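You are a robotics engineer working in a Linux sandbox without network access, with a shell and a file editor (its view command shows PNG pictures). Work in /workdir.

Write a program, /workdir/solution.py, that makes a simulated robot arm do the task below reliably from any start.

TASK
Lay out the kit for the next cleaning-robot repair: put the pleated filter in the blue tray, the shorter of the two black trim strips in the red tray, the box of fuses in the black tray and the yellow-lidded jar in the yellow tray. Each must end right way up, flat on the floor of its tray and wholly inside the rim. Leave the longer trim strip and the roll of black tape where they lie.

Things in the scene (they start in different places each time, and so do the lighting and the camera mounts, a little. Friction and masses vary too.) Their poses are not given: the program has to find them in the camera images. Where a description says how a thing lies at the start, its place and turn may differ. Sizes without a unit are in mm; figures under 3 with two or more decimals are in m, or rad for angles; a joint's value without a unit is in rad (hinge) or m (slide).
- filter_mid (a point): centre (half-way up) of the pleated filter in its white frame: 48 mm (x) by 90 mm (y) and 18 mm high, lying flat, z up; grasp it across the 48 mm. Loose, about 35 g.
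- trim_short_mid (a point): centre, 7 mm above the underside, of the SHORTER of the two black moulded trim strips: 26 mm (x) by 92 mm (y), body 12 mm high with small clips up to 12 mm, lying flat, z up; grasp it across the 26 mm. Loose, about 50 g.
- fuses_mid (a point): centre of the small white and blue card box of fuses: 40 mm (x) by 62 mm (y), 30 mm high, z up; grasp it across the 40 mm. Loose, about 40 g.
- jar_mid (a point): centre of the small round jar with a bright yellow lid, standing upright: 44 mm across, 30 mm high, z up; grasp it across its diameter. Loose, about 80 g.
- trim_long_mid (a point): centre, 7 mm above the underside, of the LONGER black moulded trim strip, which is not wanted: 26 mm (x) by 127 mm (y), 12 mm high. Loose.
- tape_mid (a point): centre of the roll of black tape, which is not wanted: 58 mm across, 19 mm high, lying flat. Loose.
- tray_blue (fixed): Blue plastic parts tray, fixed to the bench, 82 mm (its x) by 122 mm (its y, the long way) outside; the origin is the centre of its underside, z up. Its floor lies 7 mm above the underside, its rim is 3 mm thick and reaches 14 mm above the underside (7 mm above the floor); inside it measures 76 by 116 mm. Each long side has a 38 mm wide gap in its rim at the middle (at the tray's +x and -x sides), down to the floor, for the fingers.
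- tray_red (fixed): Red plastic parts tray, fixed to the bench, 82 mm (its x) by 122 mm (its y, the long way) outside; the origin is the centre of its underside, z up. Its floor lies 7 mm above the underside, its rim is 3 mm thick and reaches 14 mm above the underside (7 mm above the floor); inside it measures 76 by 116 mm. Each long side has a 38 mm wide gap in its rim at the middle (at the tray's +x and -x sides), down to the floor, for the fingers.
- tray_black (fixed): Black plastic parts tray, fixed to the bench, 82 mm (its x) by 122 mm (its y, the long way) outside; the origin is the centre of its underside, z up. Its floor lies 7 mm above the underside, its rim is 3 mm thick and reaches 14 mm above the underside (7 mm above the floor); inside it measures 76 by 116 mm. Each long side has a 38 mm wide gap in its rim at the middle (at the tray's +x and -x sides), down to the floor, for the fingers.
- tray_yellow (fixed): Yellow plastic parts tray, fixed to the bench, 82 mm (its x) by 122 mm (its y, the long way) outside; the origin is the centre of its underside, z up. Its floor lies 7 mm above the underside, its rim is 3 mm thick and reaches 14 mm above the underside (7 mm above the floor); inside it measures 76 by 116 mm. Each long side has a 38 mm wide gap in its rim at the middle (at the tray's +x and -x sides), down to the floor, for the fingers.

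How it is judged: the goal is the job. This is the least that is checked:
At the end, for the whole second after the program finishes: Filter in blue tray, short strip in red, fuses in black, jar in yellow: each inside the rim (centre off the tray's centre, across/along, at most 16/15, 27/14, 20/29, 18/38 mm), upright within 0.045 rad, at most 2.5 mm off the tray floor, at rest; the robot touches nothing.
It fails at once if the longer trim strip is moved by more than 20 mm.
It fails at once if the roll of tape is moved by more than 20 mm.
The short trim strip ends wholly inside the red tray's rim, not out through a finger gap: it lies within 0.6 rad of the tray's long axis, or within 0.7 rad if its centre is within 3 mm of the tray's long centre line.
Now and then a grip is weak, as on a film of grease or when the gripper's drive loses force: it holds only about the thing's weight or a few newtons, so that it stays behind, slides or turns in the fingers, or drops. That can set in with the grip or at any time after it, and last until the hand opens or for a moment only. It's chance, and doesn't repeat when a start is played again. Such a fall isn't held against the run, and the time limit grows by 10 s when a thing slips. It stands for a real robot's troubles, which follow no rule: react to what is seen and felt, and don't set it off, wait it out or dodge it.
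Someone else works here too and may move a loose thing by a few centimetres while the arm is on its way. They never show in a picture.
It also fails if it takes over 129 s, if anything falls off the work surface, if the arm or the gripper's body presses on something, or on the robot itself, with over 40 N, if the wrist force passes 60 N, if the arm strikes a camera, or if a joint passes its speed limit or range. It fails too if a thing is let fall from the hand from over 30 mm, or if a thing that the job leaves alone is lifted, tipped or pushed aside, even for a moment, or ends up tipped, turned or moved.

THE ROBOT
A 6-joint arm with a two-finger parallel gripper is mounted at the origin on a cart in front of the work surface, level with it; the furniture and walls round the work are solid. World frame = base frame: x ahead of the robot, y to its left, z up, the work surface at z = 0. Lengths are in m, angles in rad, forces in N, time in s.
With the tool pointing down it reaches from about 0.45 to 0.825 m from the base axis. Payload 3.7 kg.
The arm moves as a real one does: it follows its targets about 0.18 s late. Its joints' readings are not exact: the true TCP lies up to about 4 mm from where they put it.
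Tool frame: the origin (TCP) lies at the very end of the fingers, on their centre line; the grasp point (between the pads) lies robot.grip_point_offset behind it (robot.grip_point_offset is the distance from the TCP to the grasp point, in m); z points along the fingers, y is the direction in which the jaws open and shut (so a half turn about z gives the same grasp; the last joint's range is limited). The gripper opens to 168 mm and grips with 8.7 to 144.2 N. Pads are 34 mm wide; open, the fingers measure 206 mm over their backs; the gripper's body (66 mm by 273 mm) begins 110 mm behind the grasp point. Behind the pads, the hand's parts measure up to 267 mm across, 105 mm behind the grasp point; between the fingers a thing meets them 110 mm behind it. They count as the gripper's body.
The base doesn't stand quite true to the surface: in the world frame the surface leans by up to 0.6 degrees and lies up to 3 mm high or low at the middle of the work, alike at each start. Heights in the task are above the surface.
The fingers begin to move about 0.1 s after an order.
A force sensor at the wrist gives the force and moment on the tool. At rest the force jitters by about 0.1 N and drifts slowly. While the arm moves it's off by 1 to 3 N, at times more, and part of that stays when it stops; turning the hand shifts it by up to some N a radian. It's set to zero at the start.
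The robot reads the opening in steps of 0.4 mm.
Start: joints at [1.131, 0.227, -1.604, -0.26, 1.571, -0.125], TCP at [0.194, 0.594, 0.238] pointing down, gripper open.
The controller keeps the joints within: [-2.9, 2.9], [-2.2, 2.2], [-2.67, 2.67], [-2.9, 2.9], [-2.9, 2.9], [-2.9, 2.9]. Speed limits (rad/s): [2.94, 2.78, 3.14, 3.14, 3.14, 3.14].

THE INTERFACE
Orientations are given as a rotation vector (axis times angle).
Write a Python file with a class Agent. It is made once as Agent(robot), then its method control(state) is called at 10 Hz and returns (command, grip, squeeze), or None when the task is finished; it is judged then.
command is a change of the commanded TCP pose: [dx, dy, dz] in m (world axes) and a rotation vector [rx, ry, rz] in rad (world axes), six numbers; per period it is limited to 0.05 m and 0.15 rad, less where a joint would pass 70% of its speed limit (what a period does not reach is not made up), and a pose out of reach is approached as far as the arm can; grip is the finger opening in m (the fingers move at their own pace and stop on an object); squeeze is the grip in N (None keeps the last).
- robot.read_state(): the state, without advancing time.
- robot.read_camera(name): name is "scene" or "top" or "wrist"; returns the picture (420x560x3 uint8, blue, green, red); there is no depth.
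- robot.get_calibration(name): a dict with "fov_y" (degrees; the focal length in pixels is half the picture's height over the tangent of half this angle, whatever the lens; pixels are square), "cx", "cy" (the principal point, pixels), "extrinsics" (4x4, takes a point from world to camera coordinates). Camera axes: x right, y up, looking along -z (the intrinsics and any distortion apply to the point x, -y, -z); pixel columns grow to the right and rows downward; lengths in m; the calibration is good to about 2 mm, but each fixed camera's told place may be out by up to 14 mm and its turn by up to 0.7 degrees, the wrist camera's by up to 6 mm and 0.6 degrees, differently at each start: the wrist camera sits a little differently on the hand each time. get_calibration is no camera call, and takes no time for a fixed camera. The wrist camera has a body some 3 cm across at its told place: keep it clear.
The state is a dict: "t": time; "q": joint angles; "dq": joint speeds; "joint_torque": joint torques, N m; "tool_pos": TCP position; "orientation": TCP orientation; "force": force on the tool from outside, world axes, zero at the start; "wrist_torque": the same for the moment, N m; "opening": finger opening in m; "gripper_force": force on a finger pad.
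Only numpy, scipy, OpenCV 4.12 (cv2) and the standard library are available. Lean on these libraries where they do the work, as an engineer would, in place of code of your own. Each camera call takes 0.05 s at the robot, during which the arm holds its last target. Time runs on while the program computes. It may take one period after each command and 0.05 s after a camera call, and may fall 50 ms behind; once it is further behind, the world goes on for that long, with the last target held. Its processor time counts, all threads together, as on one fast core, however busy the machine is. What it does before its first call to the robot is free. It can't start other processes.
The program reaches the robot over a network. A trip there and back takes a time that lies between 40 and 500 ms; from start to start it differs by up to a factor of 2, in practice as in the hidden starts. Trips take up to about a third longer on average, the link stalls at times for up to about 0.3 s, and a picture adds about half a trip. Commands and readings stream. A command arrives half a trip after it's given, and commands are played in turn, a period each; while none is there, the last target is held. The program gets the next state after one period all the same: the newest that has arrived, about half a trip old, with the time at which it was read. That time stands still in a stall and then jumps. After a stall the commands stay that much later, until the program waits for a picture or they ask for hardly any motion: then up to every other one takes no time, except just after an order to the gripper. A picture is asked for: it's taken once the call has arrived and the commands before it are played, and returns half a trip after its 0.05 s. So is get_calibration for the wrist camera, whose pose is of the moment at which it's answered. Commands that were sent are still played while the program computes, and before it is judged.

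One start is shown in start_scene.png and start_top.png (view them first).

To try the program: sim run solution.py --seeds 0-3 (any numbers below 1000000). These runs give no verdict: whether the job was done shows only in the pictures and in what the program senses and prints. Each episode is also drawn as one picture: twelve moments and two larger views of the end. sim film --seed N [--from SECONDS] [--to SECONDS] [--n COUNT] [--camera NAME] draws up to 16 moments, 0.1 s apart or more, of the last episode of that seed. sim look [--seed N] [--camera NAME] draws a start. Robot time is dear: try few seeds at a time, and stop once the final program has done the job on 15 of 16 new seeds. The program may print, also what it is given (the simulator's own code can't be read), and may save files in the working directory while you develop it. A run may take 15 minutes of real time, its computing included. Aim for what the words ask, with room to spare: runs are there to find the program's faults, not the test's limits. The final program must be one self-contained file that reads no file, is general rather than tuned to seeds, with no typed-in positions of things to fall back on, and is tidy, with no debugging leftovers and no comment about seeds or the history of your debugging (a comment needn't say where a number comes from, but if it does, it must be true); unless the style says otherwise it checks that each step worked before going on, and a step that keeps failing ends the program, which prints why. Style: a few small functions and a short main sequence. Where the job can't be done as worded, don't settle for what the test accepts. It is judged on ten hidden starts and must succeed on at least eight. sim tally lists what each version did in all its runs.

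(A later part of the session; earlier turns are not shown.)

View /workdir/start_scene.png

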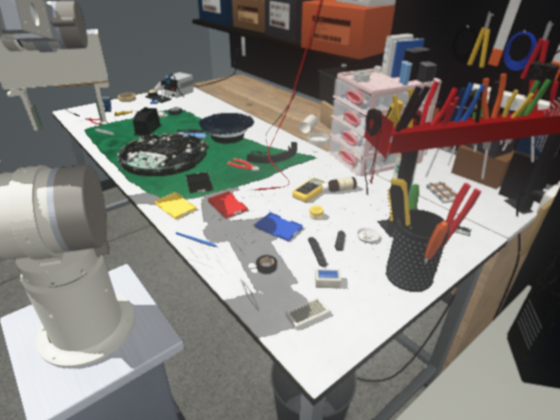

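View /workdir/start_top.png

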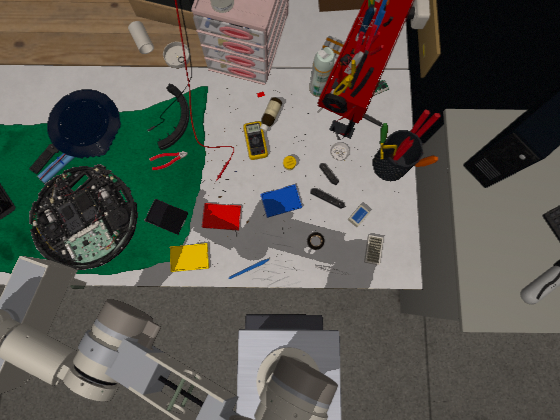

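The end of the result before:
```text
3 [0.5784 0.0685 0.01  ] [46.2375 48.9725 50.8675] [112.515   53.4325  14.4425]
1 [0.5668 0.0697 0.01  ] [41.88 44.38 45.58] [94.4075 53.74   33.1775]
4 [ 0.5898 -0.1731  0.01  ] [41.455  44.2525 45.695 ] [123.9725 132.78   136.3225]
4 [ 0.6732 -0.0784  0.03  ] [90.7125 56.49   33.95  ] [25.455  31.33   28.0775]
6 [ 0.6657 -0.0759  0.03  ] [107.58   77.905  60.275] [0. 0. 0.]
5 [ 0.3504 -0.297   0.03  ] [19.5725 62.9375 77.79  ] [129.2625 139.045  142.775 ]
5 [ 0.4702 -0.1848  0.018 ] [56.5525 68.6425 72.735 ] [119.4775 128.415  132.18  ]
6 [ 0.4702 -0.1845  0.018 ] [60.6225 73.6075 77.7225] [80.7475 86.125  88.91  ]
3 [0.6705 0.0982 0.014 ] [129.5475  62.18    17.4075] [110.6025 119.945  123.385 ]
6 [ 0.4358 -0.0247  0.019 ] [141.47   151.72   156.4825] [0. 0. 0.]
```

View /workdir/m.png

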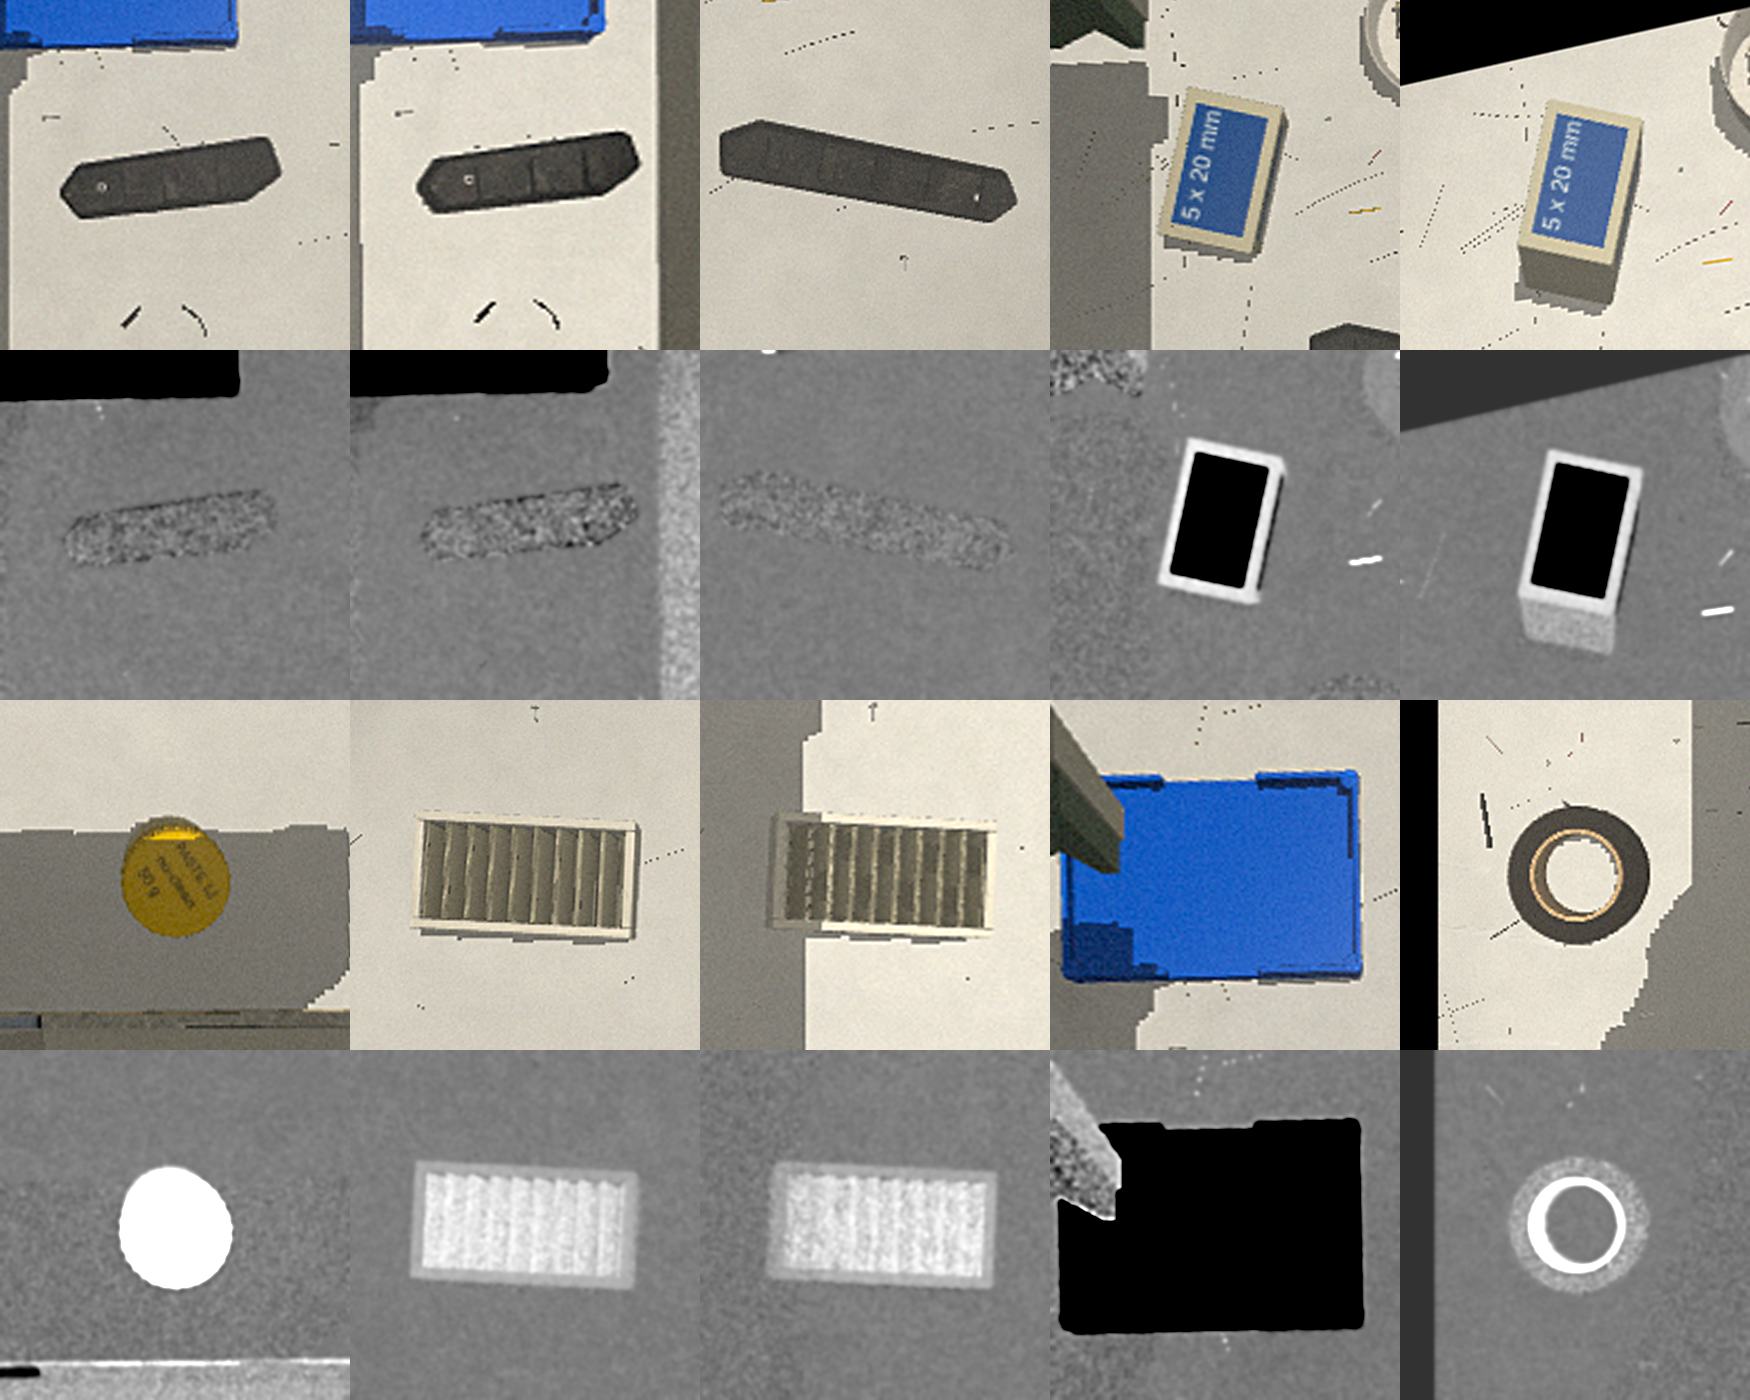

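```bash
cd /workdir; cat > solution.py <<'E'
"""Lay out the repair kit: four parts, each into its own tray.

The top camera tells roughly what lies where. The wrist camera, calibrated on the
fingertips and on repeated sightings, gives exact poses and the bench's height.
Steps that take time are generators that yield one command per control period.
"""
from dataclasses import dataclass, field
from itertools import product
from typing import Callable

import cv2
import numpy as np
from scipy.optimize import least_squares
from scipy.spatial.transform import Rotation

cv2.setNumThreads(1)

PERIOD = 0.1
SPEED, FINE_SPEED, TURN_RATE = 0.28, 0.05, 0.85   # means over a move
HOVER = 0.06                   # fingertips above the bench when looking and travelling
CARRY = 0.045                  # a carried part's underside above the bench
SQUEEZE = 12.0                 # light, so that a part pressed on a tray gives way
TRAY_FLOOR, TRAY_RIM = 0.007, 0.003
FINGER = np.array([0.034, 0.019])
ATTEMPTS = 4
WORK_CENTRE, WORK_HALF = np.array([0.535, 0.07]), np.array([0.245, 0.46])
SURVEY = [(0.48, y, 0.13) for y in np.linspace(0.39, -0.39, 7)]
# Tall fixed furniture that the hand keeps away from, as discs (x, y, radius):
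# the tool cup and the overhanging tool rack.
KEEP_OUT = np.array([(0.70, -0.335, 0.095), (0.805, -0.105, 0.035), (0.78, -0.165, 0.035),
                     (0.85, -0.16, 0.065), (0.92, -0.19, 0.065)])


class StepFailed(Exception):
    """A step can't be completed; the message says why."""


def axes(angle):
    """Rows: the unit vectors along and across a heading."""
    c, s = np.cos(angle), np.sin(angle)
    return np.array([[c, s], [-s, c]])


def rigid(position, rotvec):
    matrix = np.eye(4)
    matrix[:3, :3], matrix[:3, 3] = Rotation.from_rotvec(rotvec).as_matrix(), position
    return matrix


# ---------------------------------------------------------------- things and their looks
# Cues take white-balanced (b, g, r) planes, and are near 1 on the thing and 0 on the bench.

def red(b, g, r):
    return np.clip((1 - np.maximum(g, b) / r - 0.2) / 0.4, 0, 1)


def yellow(b, g, r):
    return np.clip(((np.minimum(r, g) - b) / np.maximum(r, g) - 0.1) / 0.4, 0, 1)


def blue(b, g, r):
    return np.clip((1 - np.maximum(r, g) / b) / 0.28, 0, 1)


def dark(b, g, r):
    high, low = np.maximum(np.maximum(b, g), r), np.minimum(np.minimum(b, g), r)
    return -np.log(np.clip(2 * high - low, 0.12, 1.5))


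def olive(b, g, r):
    warm = np.interp(np.log(r / b), [0.02, 0.11, 0.25, 0.4], [0, 1, 1, 0])
    return (warm * np.clip(0.5 + 1.5 * dark(b, g, r), 0, 1)).astype(np.float32)


@dataclass(eq=False)
class Thing:
    name: str
    size: tuple                 # length, width, height
    cue: Callable               # brings out the patch by which the thing is recognised
    patch: tuple                # its length, width, bottom height and top height
    grip: float = 0.0           # fingertips above the underside when held
    round: bool = False
    hole: float = 0.0
    pose: np.ndarray = None     # x, y, heading of the long axis
    base: float = 0.0           # underside above the bench
    track: list = field(default_factory=list)   # sightings since it last moved

    def outline(self, pose, size):
        """Points round a footprint of the thing's shape, and their outward normals."""
        if self.round:
            turn = np.linspace(0, 2 * np.pi, 48, endpoint=False)
            normals = np.c_[np.cos(turn), np.sin(turn)]
            points = normals
        else:
            normals = np.repeat([[1.0, 0], [0, 1], [-1, 0], [0, -1]], 12, axis=0)
            points = normals + normals[:, ::-1] * np.tile(np.linspace(-1, 1, 12), 4)[:, None]
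        return pose[:2] + points * size[:2] / 2 @ axes(pose[2]), normals @ axes(pose[2])

    def distance(self, points):
        """Signed distance of points from the footprint, negative inside."""
        local = (points - self.pose[:2]) @ axes(self.pose[2]).T
        if self.round:
            return np.linalg.norm(local, axis=-1) - self.size[0] / 2
        return (np.abs(local) - np.array(self.size[:2]) / 2).max(axis=-1)

    def margin_in(self, tray):
        """Least room between the footprint and the inside of a tray's rim."""
        return -tray.distance(self.outline(self.pose, self.size)[0]).max() - TRAY_RIM


def make_things():
    """Everything on the bench by name, the most distinctive first."""
    trays = [Thing(f"{colour} tray", (.122, .082, .014), cue, (.122, .082, .002, .014))
             for colour, cue in dict(red=red, yellow=yellow, blue=blue, black=dark).items()]
    loose = [Thing("jar", (.044, .044, .030), yellow, (.044, .044, .022, .030), .014, round=True),
             Thing("fuses", (.062, .040, .030), blue, (.050, .029, .030, .030), .012),
             Thing("long strip", (.127, .026, .012), dark, (.124, .023, .002, .008)),
             Thing("short strip", (.092, .026, .012), dark, (.089, .023, .002, .008), .0045),
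             Thing("filter", (.090, .048, .018), olive, (.082, .040, .017, .018), .007),
             Thing("tape", (.058, .058, .019), dark, (.058, .058, 0, .019), round=True, hole=.022)]
    return {thing.name: thing for thing in trays + loose}


# ---------------------------------------------------------------- pictures

class Lens:
    """Pinhole model. A camera pose takes camera coordinates to those of the points."""

    def __init__(self, calibration, rows):
        self.focal = rows / 2 / np.tan(np.radians(calibration["fov_y"]) / 2) * np.array([1, -1])
        self.centre = np.array([calibration["cx"], calibration["cy"]])

    def project(self, pose, points):
        local = (points - pose[:3, 3]) @ pose[:3, :3]
        return self.centre - self.focal * local[..., :2] / local[..., 2:]

    def cast(self, poses, pixels, heights):
        """The (x, y) at which each pixel's ray, from its own pose, is at its own height."""
        local = np.c_[(pixels - self.centre) / self.focal, -np.ones(len(pixels))]
        rays, origins = np.einsum("nij,nj->ni", poses[:, :3, :3], local), poses[:, :3, 3]
        return (origins + rays * ((heights - origins[:, 2]) / rays[:, 2])[:, None])[:, :2]


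class Picture:
    """An image balanced so that the lit bench is white, with the pose it was taken from."""

    def __init__(self, image, lens, pose, visible):
        self.lens, self.pose, self.visible = lens, pose, visible.astype(np.float32)
        colours = image[::3, ::3][visible[::3, ::3] > 0] + 4.0
        level = colours.min(axis=1)
        white = np.median(colours[level > 0.8 * np.percentile(level, 97)], axis=0)
        self.colour = (image + np.float32(4)) / white.astype(np.float32)
        self.maps = {}

    def map(self, cue):
        if cue not in self.maps:
            self.maps[cue] = cue(*cv2.split(self.colour)) * self.visible
        return self.maps[cue]

    def project(self, xy, z):
        return self.lens.project(self.pose, np.c_[xy, np.broadcast_to(z, len(xy))])

    def blank(self, thing):
        """Hide a thing from further searches."""
        outline = thing.outline(thing.pose, np.add(thing.size, 0.008))[0]
        cv2.fillConvexPoly(self.visible, cv2.convexHull(
            self.project(outline, thing.size[2]).round().astype(np.int32)), 0)
        self.maps.clear()


def sample(plane, pixels):
    return cv2.remap(plane, pixels.astype(np.float32), None, cv2.INTER_LINEAR)


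def contrast(plan, thing, step):
    """For each cell of a plan view: how far a patch centred there stands out on all sides."""
    def mean(length, width):
        along, across = (np.clip(n / 2 + 0.5 - abs(np.arange(-int(n / 2 + 1), int(n / 2 + 2))), 0, 1) / n
                         for n in (length / step, width / step))
        return cv2.sepFilter2D(plan, -1, along, across)

    length, width = thing.patch[:2]
    inside = mean(0.8 * length, 0.8 * width) if thing.round else mean(0.95 * length, 0.85 * width)
    ends, flanks = mean(0.004, 0.6 * width), mean(0.7 * length, 0.004)
    around = [np.roll(band, sign * round((extent / 2 + 0.0035) / step), axis)
              for band, extent, axis in ((ends, length, 1), (flanks, width, 0)) for sign in (1, -1)]
    if thing.hole:
        around.append(mean(thing.hole, thing.hole))
    return inside - 0.6 * np.max(around, axis=0) - 0.4 * np.mean(around, axis=0)


def search(picture, thing, floor, centre, half, step):
    """The best rough pose of a thing within centre +- half, and its contrast."""
    n = int((np.linalg.norm(half) + thing.patch[0] / 2 + 0.01) / step)
    ticks = np.arange(-n, n + 1, dtype=np.float32) * step
    grid = np.dstack(np.meshgrid(ticks, ticks))
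    corners = np.array([[-1, -1], [1, -1], [1, 1], [-1, 1]]) * n
    best = (None, -np.inf)
    for angle in [0.0] if thing.round else np.linspace(0, np.pi, 24, endpoint=False):
        pixels = picture.project(centre + corners * step @ axes(angle), floor + np.mean(thing.patch[2:]))
        warp = cv2.getPerspectiveTransform(np.float32(pixels), np.float32(corners + n))
        score = contrast(cv2.warpPerspective(picture.map(thing.cue), warp, grid.shape[:2]), thing, step)
        offsets = cv2.transform(grid, axes(angle).T)
        _, peak, _, (col, row) = cv2.minMaxLoc(score, cv2.inRange(offsets, -half, half))
        if peak > best[1]:
            best = (np.r_[centre + offsets[row, col], angle], peak)
    return best


def find_edges(plane, pixels, normals, reach):
    """Where the plane falls most steeply along each pixel's normal, and by how much."""
    steps = np.arange(-reach - 1, reach + 1.01, 0.25)
    profile = sample(plane, pixels[:, None] + steps[:, None] * normals[:, None])
    profile = cv2.GaussianBlur(profile, (9, 1), 2)
    fall = profile[:, 1:-7] - profile[:, 7:-1]
    return pixels + steps[4:-4][fall.argmax(axis=1), None] * normals, fall.max(axis=1)


def unit(vectors):
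    return vectors / np.linalg.norm(vectors, axis=-1, keepdims=True)


def refine(picture, thing, floor, pose):
    """Fit the patch's silhouette to edges: (pose, apparent scale, share of outline found)."""
    def silhouette(p):
        points, normals = thing.outline(p, np.multiply(thing.patch, p[3]))
        facing = ((picture.pose[:2, 3] - points) * normals).sum(axis=1) > 0
        heights = floor + np.where(facing, *thing.patch[2:])
        pixels = picture.project(points, heights)
        return pixels, unit(picture.project(points + 0.001 * normals, heights) - pixels)

    plane = picture.map(dark if thing.cue is olive else thing.cue)
    fit = np.r_[pose, 1.0]
    for reach in (5, 3, 2):
        pixels, normals = silhouette(fit)
        edges, fall = find_edges(plane, pixels, normals, reach)
        good = (fall > 0.08) & (sample(picture.visible, (edges + 2 * normals)[None])[0] > 0.99)
        result = least_squares(
            lambda p: np.r_[((silhouette(p)[0] - edges) * normals).sum(axis=1)[good], (p[3] - 1) * 20,
                            p[2] - pose[2]],
            fit, loss="cauchy", f_scale=0.6, x_scale=[.001, .001, .02, .02], max_nfev=6)
        fit = result.x
    return fit[:3], fit[3], (np.abs(result.fun[:-2]) < 1.5).sum() / len(good)


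# ---------------------------------------------------------------- the hand in its own camera

def fingertip_edges(opening):
    """Points on the fingertips' silhouette in the tool frame, and their outward normals."""
    profile = np.array([(17, 18), (17, 9), (16, 9), (16, 0), (11.2, 0), (0, 5.6), (-11.2, 0), (-16, 0)]) / 1000
    points, normals = [], []
    for side, i, u in product((1, -1), (0, 2, 3, 4, 5, 6), np.linspace(0.2, 0.8, 6)):
        (x, y), (dx, dy) = profile[i], profile[i + 1] - profile[i]
        points.append((x + u * dx, side * (y + u * dy + opening / 2), 0))
        normals.append((-dy, side * dx, 0))
    return np.array(points), unit(np.array(normals))


def hand_mask(shape, lens, mount, opening):
    """1 where the wrist camera sees past the fingers and the gripper's body."""
    boxes = [((-.019, .019), (side * (opening / 2 - .002), side * (opening / 2 + .021)), (.002, -.13))
             for side in (1, -1)] + [((-.04, .032), (-.14, .14), (-.118, -.17))]
    mask = np.ones(shape[:2], np.uint8)
    for box in boxes:
        pixels = lens.project(mount, np.array(list(product(*box))))
        cv2.fillConvexPoly(mask, cv2.convexHull(pixels.round().astype(np.int32)), 0)
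    return mask


class WristCamera:
    """The wrist camera's mount and the bench's height, fitted to all that it has seen."""

    # Spread of the unknowns: the mount's shift and turn; the bench's height, slopes and sag with reach.
    PRIOR = np.array([.004] * 3 + [.006] * 3 + [.005, .006, .006, .004])

    def __init__(self, lens, told_mount):
        self.lens, self.told_mount = lens, told_mount
        self.fit = np.zeros(len(self.PRIOR))
        self.tips, self.tracks = None, []

    def mount(self, fit=None):
        fit = self.fit if fit is None else fit
        return self.told_mount @ rigid(fit[:3], fit[3:6])

    def bench(self, xy, fit=None):
        """The bench's height as the arm's own readings would give it."""
        fit = self.fit if fit is None else fit
        return fit[6] + (xy - WORK_CENTRE) @ fit[7:9] + (np.linalg.norm(xy, axis=-1) - WORK_CENTRE[0]) * fit[9]

    def picture(self, image, tool, opening):
        return Picture(image, self.lens, tool @ self.mount(),
                       hand_mask(image.shape, self.lens, self.mount(), opening))

    def find_fingertips(self, images, opening):
        """Locate the dark fingertips against the brightest background of several images."""
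        plane = -np.log(np.sort([image[..., 1] for image in images], axis=0)[-3:].mean(axis=0, dtype=np.float32) + 4)
        points, outward = fingertip_edges(opening)
        pixels = self.lens.project(self.mount(), points)
        normals = unit(self.lens.project(self.mount(), points + 0.001 * outward) - pixels)
        shifts = np.array(list(product(range(-18, 19), repeat=2)))[:, None]
        for finger in (points[:, 1] > 0, points[:, 1] < 0):
            trial, across = pixels[finger] + shifts, 1.5 * normals[finger]
            fall = sample(plane, trial - across) - sample(plane, trial + across)
            pixels[finger] = trial[fall.sum(axis=1).argmax()]
        self.tips = (points, find_edges(plane, pixels, normals, 2)[0], normals)
        self.calibrate()
        if np.median(np.abs(self.tip_errors(self.fit))) > 0.8:
            raise StepFailed("the wrist camera can't make out the fingertips")

    def tip_errors(self, fit):
        points, edges, normals = self.tips
        return ((self.lens.project(self.mount(fit), points) - edges) * normals).sum(axis=1)

    def record(self, thing, picture, tool, scale):
        """Keep the pixels of the two ends of a thing's patch as a sighting."""
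        height = thing.base + np.mean(thing.patch[2:])
        ends = thing.pose[:2] + np.outer([-0.5, 0.5], axes(thing.pose[2])[0]) * thing.patch[0] * scale
        pixels = picture.project(ends, self.bench(thing.pose[:2]) + height)
        if not thing.track:
            self.tracks.append((thing, thing.pose[:2], height, thing.track))
        thing.track.extend((tool, pixel) for pixel in pixels)

    def calibrate(self):
        """Make the fingertips fit, sightings of a thing agree, and trays measure true."""
        tracks = [(thing, xy, height, *map(np.array, zip(*track))) for thing, xy, height, track in self.tracks]

        def errors(fit):
            mount, terms = self.mount(fit), [fit / self.PRIOR, self.tip_errors(fit) / 0.5]
            for thing, xy, height, tools, pixels in tracks:
                ends = self.lens.cast(tools @ mount, pixels, self.bench(xy, fit) + height)
                centres = (ends[::2] + ends[1::2]) / 2
                terms.append((centres - centres.mean(axis=0)).ravel() / 0.0005)
                if thing.name.endswith("tray"):
                    terms.append((np.linalg.norm(ends[::2] - ends[1::2], axis=1) - thing.patch[0]) / 0.0004)
            return np.concatenate(terms)

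        self.fit = least_squares(errors, self.fit, x_scale=self.PRIOR, loss="soft_l1", f_scale=1.5, max_nfev=15).x


# ---------------------------------------------------------------- motion

def yaws_in_range(xy, yaws):
    """Those of the hand's yaws that the last joint can reach at a place."""
    first_joint = np.arctan2(xy[1], xy[0]) - np.arcsin(0.078 / np.linalg.norm(xy))
    return [yaw for yaw in yaws if abs(first_joint - yaw) < 2.7]


def furniture_cost(xy, yaw):
    """Grows as the gripper's body or the wrist camera comes near tall furniture."""
    hand = np.r_[list(product((-.033, .033), np.linspace(-.137, .137, 7))), [(.1, -.035), (.1, -.005)]]
    gaps = np.linalg.norm((xy + hand * [1, -1] @ axes(yaw))[:, None] - KEEP_OUT[:, :2], axis=2) - KEEP_OUT[:, 2]
    return (max(0.0, 0.035 - gaps.min()) / 0.01) ** 2


def arc(start, goal, bulge, u):
    """Poses (x, y, z, yaw) at shares u of a sweep round the base that bulges outwards."""
    poses = start + np.outer(u, goal - start)
    radius = np.interp(u, [0, 1], [np.hypot(*start[:2]), np.hypot(*goal[:2])])
    radius = np.clip(radius + bulge * np.sin(np.pi * u), np.minimum(radius, 0.45), np.maximum(radius, 0.74))
    bearing = np.interp(u, [0, 1], [np.arctan2(p[1], p[0]) for p in (start, goal)])
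    poses[:, :2] = radius[:, None] * np.c_[np.cos(bearing), np.sin(bearing)]
    return poses


def choose_bulge(start, goal, avoid):
    """The sweep that keeps off the furniture and passes least over the things to avoid."""
    def cost(bulge):
        poses = arc(start, goal, bulge, np.linspace(0, 1, 15))
        over = sum(np.clip(1 - thing.distance(poses[:, :2]) / 0.06, 0, 1).mean() for thing in avoid)
        return np.mean([furniture_cost(p[:2], p[3]) for p in poses]) + over + 2 * abs(bulge)

    short_hop = np.linalg.norm((goal - start) * [1, 1, 0, 0.15]) < 0.06
    return 0.0 if short_hop else min(np.linspace(-0.15, 0.09, 9), key=cost)


class Arm:
    """Streams smooth moves with the tool pointing down. A pose is (x, y, z, yaw)."""

    def __init__(self, state):
        self.state, self.opening = state, state["opening"]
        self.rotation = Rotation.from_rotvec(state["orientation"])
        self.pose = np.r_[state["tool_pos"], self.rotation.as_euler("xyz")[2]]

    def command(self, pose):
        rotation = Rotation.from_euler("xyz", [np.pi, 0, pose[3]])
        change = np.r_[pose[:3] - self.pose[:3], (rotation * self.rotation.inv()).as_rotvec()]
        self.pose, self.rotation = pose.copy(), rotation
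        return change, self.opening, SQUEEZE

    def move(self, goal, speed=SPEED, stop=lambda: False, avoid=()):
        """Go to a pose; False if stop() cut the move short."""
        start, goal = self.pose, np.array(goal)
        bulge = choose_bulge(start, goal, avoid)
        length = np.linalg.norm(np.diff(arc(start, goal, bulge, np.linspace(0, 1, 15))[:, :3], axis=0), axis=1).sum()
        duration = max(length / speed, 2 * np.sqrt(length), abs(goal[3] - start[3]) / TURN_RATE, 0.2)
        phase = np.linspace(0, np.pi, int(duration / PERIOD) + 2)[1:]
        for pose in arc(start, goal, bulge, (1 - np.cos(phase)) / 2):
            if stop():
                return False
            yield self.command(pose)
        return True

    def move_to_height(self, z, speed=SPEED, stop=lambda: False):
        return (yield from self.move([*self.pose[:2], z, self.pose[3]], speed, stop))

    def wait(self, done, limit):
        """Hold still until done(previous state) is true of a fresh state; False on timeout."""
        for _ in range(round(limit / PERIOD)):
            previous = self.state
            yield self.command(self.pose)
            if self.state["t"] > previous["t"] + PERIOD / 2 and done(previous):
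                return True
        return False

    def settle(self, stop=lambda: False):
        """Wait until the arm rests at its target, and take up any offset between the two."""
        def arrived(previous):
            here = self.state["tool_pos"]
            return stop() or (np.linalg.norm(here - self.pose[:3]) < 0.004 and abs(self.state["dq"][5]) < 0.015
                              and np.linalg.norm(here - previous["tool_pos"]) < 0.0003)

        yield from self.wait(lambda previous: False, 0.3)
        yield from self.wait(arrived, 2.0)
        if not stop():
            self.pose[:3] = self.state["tool_pos"]
            self.rotation = Rotation.from_rotvec(self.state["orientation"])

    def lower(self, z):
        """Go down to a height, slowly at the end; False if something is felt on the way."""
        unloaded = self.state["force"][2]

        def touched():
            return self.state["force"][2] - unloaded > 6

        yield from self.move_to_height(z + 0.006, FINE_SPEED, touched)
        yield from self.move_to_height(z, FINE_SPEED / 5, touched)
        yield from self.settle(touched)
        return not touched()

    def open(self, opening):
        self.opening = opening
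        return (yield from self.wait(lambda previous: abs(self.state["opening"] - opening) < 0.0015, 3.0))

    def close(self):
        """Shut the fingers and return the width at which they stop."""
        wide, self.opening = self.state["opening"], 0.0
        yield from self.wait(lambda previous: self.state["opening"] < wide - 0.002
                             and abs(self.state["opening"] - previous["opening"]) < 0.0003, 3.0)
        yield from self.wait(lambda previous: self.state["gripper_force"] > SQUEEZE / 2, 0.3)
        return self.state["opening"]


# ---------------------------------------------------------------- grasp planning

def finger_footprint(xy, yaw, width, opening):
    """Points on the ground that the fingers cover between a grip's width and an opening."""
    across = np.linspace(width / 2, opening / 2 + FINGER[1], 8)
    return xy + np.array(list(product(np.linspace(-0.5, 0.5, 7) * FINGER[0], np.r_[across, -across]))) @ axes(yaw)


def plan_grasp(part, others, yaw_now):
    """The (xy, yaw, opening) that best keeps the hand clear of neighbours and furniture."""
    def cost(xy, yaw, opening):
        fingers = finger_footprint(xy, yaw, part.size[1], opening)
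        crowding = sum(max(0.0, 0.008 - thing.distance(fingers).min()) for thing in others)
        return (1500 * crowding + furniture_cost(xy, yaw) + 0.5 * abs(yaw - yaw_now)
                + 200 * np.linalg.norm(xy - part.pose[:2]) - 150 * opening)

    turns = np.arange(-4, 4, np.pi / 16) if part.round else part.pose[2] + np.pi * np.arange(-3, 3)
    slides = [0.0] if part.round else part.size[0] * np.array([0, -0.15, 0.15])
    options = [(part.pose[:2] + slide * axes(part.pose[2])[0], yaw, part.size[1] + 2 * play)
               for slide, yaw, play in product(slides, yaws_in_range(part.pose[:2], turns), (0.009, 0.004))]
    return min(options, key=lambda option: cost(*option))


# ---------------------------------------------------------------- the job

class Agent:
    KIT = {"short strip": "red tray", "filter": "blue tray", "fuses": "black tray", "jar": "yellow tray"}

    def __init__(self, robot):
        self.robot, self.things = robot, make_things()
        self.trays = [self.things[name] for name in self.KIT.values()]
        self.arm, self.wrist = Arm(robot.read_state()), None
        self.steps = self.run()

    def control(self, state):
        self.arm.state = state
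        return next(self.steps, None)

    def run(self):
        jobs = [(self.things[part], self.things[tray]) for part, tray in self.KIT.items()]
        try:
            self.overview(self.things.values())
            yield from self.survey()
            for part, tray in jobs:
                yield from self.deliver(part, tray)
            for part, tray in jobs[:-1]:
                yield from self.find(part)
                yield from self.deliver(part, tray)
            print("The kit is laid out.")
        except StepFailed as failure:
            print(f"Stopped: {failure}.")

    def overview(self, wanted):
        """Find things roughly with the top camera."""
        image, calibration = self.robot.read_camera("top"), self.robot.get_calibration("top")
        lens, pose = Lens(calibration, len(image)), np.linalg.inv(calibration["extrinsics"])
        picture = Picture(image, lens, pose, np.ones(image.shape[:2]))
        for thing in wanted:
            thing.pose, _ = search(picture, thing, 0.0, WORK_CENTRE, WORK_HALF, 0.003)
            picture.blank(thing)

    def snap(self):
        """A wrist image with the tool pose and the opening at which it was taken."""
        yield from self.arm.settle()
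        image, state = self.robot.read_camera("wrist"), self.robot.read_state()
        return image, rigid(state["tool_pos"], state["orientation"]), state["opening"]

    def survey(self):
        """Sweep the wrist camera over the bench to calibrate it and measure everything."""
        shots = []
        for position in SURVEY:
            yield from self.arm.move([*position, np.pi / 2])
            shots.append((yield from self.snap()))
        calibration, (image, tool, opening) = self.robot.get_calibration("wrist"), shots[-1]
        self.wrist = WristCamera(Lens(calibration, len(image)), np.linalg.inv(calibration["extrinsics"] @ tool))
        self.wrist.find_fingertips([shot[0] for shot in shots], opening)
        for shot in shots:
            self.observe(shot, self.things.values())
        self.wrist.calibrate()
        for tray in self.trays:
            if not tray.track:
                yield from self.find(tray)

    def observe(self, shot, things, radius=0.05):
        """Update the poses of those things that a wrist shot shows, and return them."""
        picture, seen = self.wrist.picture(*shot), []
        for thing in things:
            floor = self.wrist.bench(thing.pose[:2]) + thing.base
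            if not sample(picture.visible, picture.project(thing.pose[None, :2], floor)[None])[0, 0]:
                continue
            pose, score = search(picture, thing, floor, thing.pose[:2], np.full(2, radius), 0.002)
            pose, scale, found = refine(picture, thing, floor, pose)
            if score < 0.25 or found < 0.55 or abs(scale - 1) > 0.09:
                continue
            if np.linalg.norm(pose[:2] - thing.pose[:2]) > 0.008:
                thing.track = []
            thing.pose = pose
            seen.append(thing)
            if thing not in self.trays:
                thing.base = self.support(thing)
            outline = picture.project(thing.outline(pose, thing.size)[0], floor + thing.size[2])
            if sample(picture.visible, outline[None]).mean() > 0.9 and not thing.base:
                self.wrist.record(thing, picture, shot[1], scale)
        return seen

    def support(self, thing):
        """How high the trays hold the middle of a thing's underside."""
        outline = thing.outline(thing.pose, thing.size)[0]
        for tray in self.trays:
            if tray.distance(outline).min() < -0.002:
                on_rim = thing.margin_in(tray) < 0 and tray.distance(thing.pose[:2]) < 0
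                return (TRAY_FLOOR + tray.size[2]) / 2 if on_rim else TRAY_FLOOR
        return 0.0

    def look(self, thing, xy, yaw, height=HOVER, radius=0.05):
        """Measure a thing and its neighbours from above xy; False if it isn't seen."""
        yield from self.arm.move([*xy, self.wrist.bench(xy) + height, yaw])
        shot = yield from self.snap()
        seen = self.observe(shot, [thing], radius)
        self.observe(shot, [other for other in self.things.values()
                            if other is not thing and other.distance(thing.pose[:2]) < 0.12])
        self.wrist.calibrate()
        return bool(seen)

    def grasp_for(self, thing):
        others = [other for other in self.things.values()
                  if other is not thing and other.distance(thing.pose[:2]) > 0]
        return plan_grasp(thing, others, self.arm.pose[3])

    def find(self, thing):
        """Look for a thing where it should be, then from higher up, then with the top camera."""
        for _ in range(2):
            self.arm.opening = 0.13
            xy, yaw, _ = self.grasp_for(thing)
            if (yield from self.look(thing, xy - 0.015 * axes(yaw)[0], yaw)):
                return
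            xy = thing.pose[:2] - 0.08 * unit(thing.pose[:2])
            xy = unit(xy) * np.clip(np.linalg.norm(xy), 0.45, 0.58)
            if (yield from self.look(thing, xy, np.arctan2(xy[1], xy[0]), 0.13, 0.13)):
                return
            yield from self.arm.move([0.2, 0.55, 0.2, np.pi / 2])
            yield from self.arm.settle()
            self.overview([thing])
            yield from self.arm.move([*SURVEY[0], np.pi / 2])
        raise StepFailed(f"the {thing.name} can't be found lying the right way up")

    def pick(self, part):
        """Line up over a part until it is seen to lie still, then grip it. Returns the grip, or None."""
        for _ in range(ATTEMPTS):
            xy, yaw, opening = self.grasp_for(part)
            self.arm.opening = opening + 0.03
            if not (yield from self.look(part, xy, yaw)):
                yield from self.find(part)
                continue
            xy, yaw, opening = self.grasp_for(part)
            if np.linalg.norm(xy - self.arm.pose[:2]) < 0.006 and abs(yaw - self.arm.pose[3]) < 0.25:
                break
        else:
            return None
        fingers, height = finger_footprint(xy, yaw, part.size[1], opening), part.base + part.grip
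        for tray in self.trays:
            if np.abs(tray.distance(fingers) + TRAY_RIM / 2).min() < TRAY_RIM:
                height = max(height, tray.size[2] + 0.0025)
        self.arm.opening = opening
        yield from self.arm.move([*xy, self.wrist.bench(xy) + CARRY, yaw])
        yield from self.arm.open(opening)
        if (yield from self.arm.lower(self.wrist.bench(xy) + height)):
            width = yield from self.arm.close()
            part.track = []
            if -0.014 < width - part.size[1] < 0.005:
                return width, (part.pose[:2] - xy) @ axes(yaw)[0], height - part.base
            yield from self.arm.open(opening)
        yield from self.arm.move_to_height(self.wrist.bench(xy) + HOVER)
        return None

    def place(self, part, tray, width, offset, height):
        """Carry a gripped part to its tray and let go just above the floor, unless it slips out."""
        def lost():
            return self.arm.state["opening"] < width - 0.008

        arm, bench = self.arm, self.wrist.bench(tray.pose[:2])
        yaw = min(yaws_in_range(tray.pose[:2], tray.pose[2] + np.pi * np.arange(-3, 3)),
                  key=lambda yaw: abs(yaw - arm.pose[3]) + furniture_cost(tray.pose[:2], yaw))
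        xy = tray.pose[:2] - offset * axes(yaw)[0]
        others = [thing for thing in self.things.values() if thing not in (part, tray)]
        if (yield from arm.move_to_height(self.wrist.bench(arm.pose[:2]) + CARRY + height, FINE_SPEED, lost)):
            yield from arm.move([*xy, bench + CARRY + height, yaw], stop=lost, avoid=others)
            yield from arm.settle(lost)
        if lost():
            print(f"The {part.name} slipped out of the fingers.")
            part.pose = np.r_[arm.state["tool_pos"][:2], arm.pose[3]]
            return
        yield from arm.lower(bench + max(TRAY_FLOOR + height + 0.001, tray.size[2] + 0.002))
        if not (yield from arm.open(max(width, part.size[1]) + 0.006)):
            raise StepFailed(f"the fingers don't let go of the {part.name}")
        yield from arm.move_to_height(bench + HOVER, 2 * FINE_SPEED)
        part.pose, part.base = tray.pose.copy(), TRAY_FLOOR

    def deliver(self, part, tray):
        """Pick and place a part until it is seen inside its tray's rim."""
        attempts = 0
        while not seated(part, tray):
            if attempts == ATTEMPTS:
                raise StepFailed(f"the {part.name} is not in the {tray.name} after {attempts} attempts")
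            attempts += 1
            grip = yield from self.pick(part)
            if grip:
                yield from self.place(part, tray, *grip)
                yield from self.find(part)
            else:
                print(f"The {part.name} was not gripped.")


def seated(part, tray):
    aligned = part.round or abs(np.sin(part.pose[2] - tray.pose[2])) < 0.45
    return aligned and part.margin_in(tray) > 0.002
E
cat > toptest.py <<'E'
import sys,time,pickle,cv2,numpy as np, solution as S
im0,c=pickle.load(open('d/p0.pkl','rb'))['top']
sift=cv2.SIFT_create(contrastThreshold=.02); m=np.zeros((420,560),'u1'); m[60:285,0:410]=1;m[:105,300:]=0
k0,d0=sift.detectAndCompute(im0,m)
class Rb:
    def read_camera(s,n): return s.im
    def get_calibration(s,n): return c
out=[]
for i in range(int(sys.argv[1]),int(sys.argv[2])):
    im=cv2.imread(f'pics/look_{i}.png' if i!=7 else 'start_top.png'); k,d=sift.detectAndCompute(im,None)
    ms=[a for a,b in cv2.BFMatcher().knnMatch(d0,d,2) if a.distance<.75*b.distance]
    H,_=cv2.estimateAffine2D(np.array([k[a.trainIdx].pt for a in ms]),np.array([k0[a.queryIdx].pt for a in ms]),ransacReprojThreshold=2)
    r=Rb(); r.im=cv2.warpAffine(im,H,(560,420),flags=cv2.INTER_CUBIC)
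    A=S.Agent.__new__(S.Agent);A.robot=r;A.things=S.make_things(); sc=[]; os=S.search
    def se(*a): x=os(*a); sc.append(round(x[1],2)); return x
    S.search=se;t=time.time();A.overview(A.things.values());t=time.time()-t;S.search=os
    P=S.Picture(r.im,S.Lens(c,420),np.linalg.inv(c['extrinsics']),np.ones((420,560))); o=cv2.resize(r.im,None,fx=1.4,fy=1.4)
    for j,th in enumerate(A.things.values()):
        p=P.project(th.outline(th.pose,np.add(th.size,.008))[0],th.size[2])*1.4
        cv2.polylines(o,[cv2.convexHull(p.round().astype('i4'))],True,(255,0,255)); cv2.putText(o,th.name[:3],tuple(p.max(0).astype(int).tolist()),0,.4,(0,0,200))
    g=[]
    for n in A.KIT:
        p=A.things[n]; ot=[x for x in A.things.values() if x is not p]; xy,yaw,op=S.plan_grasp(p,ot,1.57)
        g.append((round(35-10*S.furniture_cost(xy,yaw)**.5),round(1000*min(x.distance(S.finger_footprint(xy,yaw,p.size[1],op)).min() for x in ot))))
    print(i,round(t,2),sc,g); o=o[120:410,160:600].copy(); cv2.putText(o,str(i),(5,20),0,.7,(255,255,255)); out.append(o)
out+=[out[0]*0]*(-len(out)%4)
cv2.imwrite('m.png',np.vstack([np.hstack(out[i:i+4]) for i in range(0,len(out),4)]))
E
python3 toptest.py 1 32
```

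View /workdir/m.png

```text
1 0.83 [0.8, 0.82, 0.79, 1.53, 0.76, 0.91, 1.26, 1.18, 0.75, 0.59] [(35, 11), (35, 43), (22, 45), (35, 63)]
2 0.82 [0.94, 0.91, 0.85, 0.99, 0.78, 0.89, 1.17, 0.93, 0.71, 0.53] [(26, 63), (35, 49), (35, 67), (35, 50)]
3 0.91 [0.93, 0.85, 0.89, 0.9, 0.6, 0.92, 1.26, 1.17, 0.83, 0.54] [(25, 21), (35, 86), (35, 38), (35, 16)]
4 0.91 [0.86, 0.78, 0.79, 1.19, 0.7, 0.92, 1.16, 1.05, 0.72, 0.56] [(35, 26), (35, 26), (35, 113), (35, 12)]
5 0.85 [0.89, 0.82, 0.85, 1.12, 0.68, 0.9, 1.17, 0.97, 0.6, 0.57] [(35, 19), (35, 23), (35, 154), (0, 128)]
6 0.85 [0.95, 0.9, 0.77, 1.11, 0.75, 0.89, 0.85, 0.76, 0.83, 0.33] [(31, 93), (35, 39), (35, 10), (35, 50)]
7 0.85 [0.88, 0.9, 0.81, 1.72, 0.62, 0.86, 1.1, 1.04, 0.72, 0.47] [(-3, 17), (35, 34), (35, 11), (35, 23)]
8 0.9 [0.95, 0.91, 0.87, 1.16, 0.72, 0.91, 1.28, 1.22, 0.87, 0.61] [(35, 10), (35, 43), (35, 8), (35, 146)]
9 0.97 [0.89, 0.89, 0.81, 1.09, 0.66, 0.93, 1.18, 0.96, 0.79, 0.53] [(35, 48), (35, 40), (35, 23), (35, 9)]
10 0.72 [0.91, 0.81, 0.84, 0.96, 0.7, 0.9, 1.3, 1.03, 0.78, 0.56] [(35, 22), (35, 88), (35, 30), (35, 30)]
11 0.8 [0.89, 0.92, 0.91, 1.1, 0.83, 0.86, 0.88, 0.96, 0.81, 0.47] [(24, 19), (35, 32), (7, 84), (35, 11)]
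12 0.82 [0.85, 0.86, 0.83, 1.23, 0.64, 0.89, 1.03, 0.97, 0.74, 0.46] [(35, 56), (35, 113), (35, 56), (27, 13)]
13 0.79 [0.9, 0.9, 0.89, 1.28, 0.54, 0.92, 1.32, 1.11, 0.76, 0.64] [(35, 43), (35, 60), (35, 44), (35, 87)]
14 0.83 [0.88, 0.89, 0.85, 0.89, 0.78, 0.88, 0.81, 0.79, 0.76, 0.45] [(-2, 52), (35, 52), (23, 9), (35, 12)]
15 0.79 [0.81, 0.86, 0.75, 1.41, 0.61, 0.92, 1.12, 1.09, 0.72, 0.51] [(35, 52), (0, 83), (35, 9), (-12, 62)]
16 0.88 [0.91, 0.8, 0.85, 0.7, 0.74, 0.92, 0.78, 0.74, 0.78, 0.37] [(35, 200), (35, 7), (35, 7), (25, 7)]
17 0.9 [0.86, 0.87, 0.79, 1.29, 0.59, 0.9, 1.25, 1.11, 0.84, 0.62] [(35, 20), (33, 43), (29, 56), (35, 31)]
18 0.76 [0.92, 0.93, 0.91, 0.56, 0.73, 0.88, 0.77, 0.76, 0.68, 0.43] [(35, 25), (35, 23), (35, 5), (35, 27)]
19 0.75 [0.92, 0.82, 0.74, 1.08, 0.59, 0.91, 1.25, 1.07, 0.76, 0.53] [(35, 20), (35, 5), (35, 10), (35, 82)]
20 0.77 [0.9, 0.92, 0.78, 1.05, 0.7, 0.89, 1.15, 1.1, 0.7, 0.52] [(35, 81), (35, 28), (35, 11), (35, 26)]
21 0.75 [0.95, 0.88, 0.86, 1.54, 0.63, 0.91, 0.95, 1.12, 0.4, 0.24] [(35, 44), (35, 19), (35, 59), (35, 22)]
22 0.8 [0.91, 0.87, 0.85, 0.94, 0.75, 0.88, 0.81, 1.02, 0.72, 0.51] [(35, 118), (35, 28), (35, 13), (35, 29)]
23 0.76 [0.95, 0.78, 0.79, 1.34, 0.62, 0.92, 1.18, 1.1, 0.82, 0.56] [(35, 57), (25, 8), (35, 17), (35, 11)]
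24 0.75 [0.86, 0.87, 0.79, 1.49, 0.74, 0.89, 1.03, 0.91, 0.78, 0.48] [(35, 36), (35, 23), (-2, 31), (35, 10)]
25 0.74 [0.96, 0.88, 0.8, 1.12, 0.53, 0.89, 1.22, 0.91, 0.91, 0.47] [(35, 8), (35, 32), (35, 50), (35, 27)]
26 0.74 [0.92, 0.83, 0.91, 0.72, 0.73, 0.91, 0.6, 0.61, 0.61, 0.32] [(35, 5), (35, 71), (35, 30), (33, 13)]
27 0.7 [0.91, 0.9, 0.85, 1.22, 0.72, 0.87, 0.88, 0.83, 0.82, 0.38] [(35, 11), (12, 63), (35, 22), (35, 92)]
28 0.72 [0.94, 0.8, 0.73, 1.48, 0.67, 0.92, 1.26, 1.21, 0.74, 0.24] [(35, 21), (35, 10), (35, 21), (35, 29)]
29 0.7 [0.91, 0.84, 0.81, 1.13, 0.69, 0.9, 1.31, 1.14, 0.69, 0.62] [(20, 15), (31, 19), (35, 48), (33, 13)]
30 0.83 [0.87, 0.91, 0.86, 1.4, 0.76, 0.87, 1.24, 1.13, 0.78, 0.59] [(35, 22), (35, 22), (35, 56), (35, 29)]
31 0.78 [0.95, 0.8, 0.84, 1.39, 0.73, 0.91, 1.03, 0.78, 0.68, 0.45] [(26, 55), (35, 29), (35, 11), (35, 31)]
```

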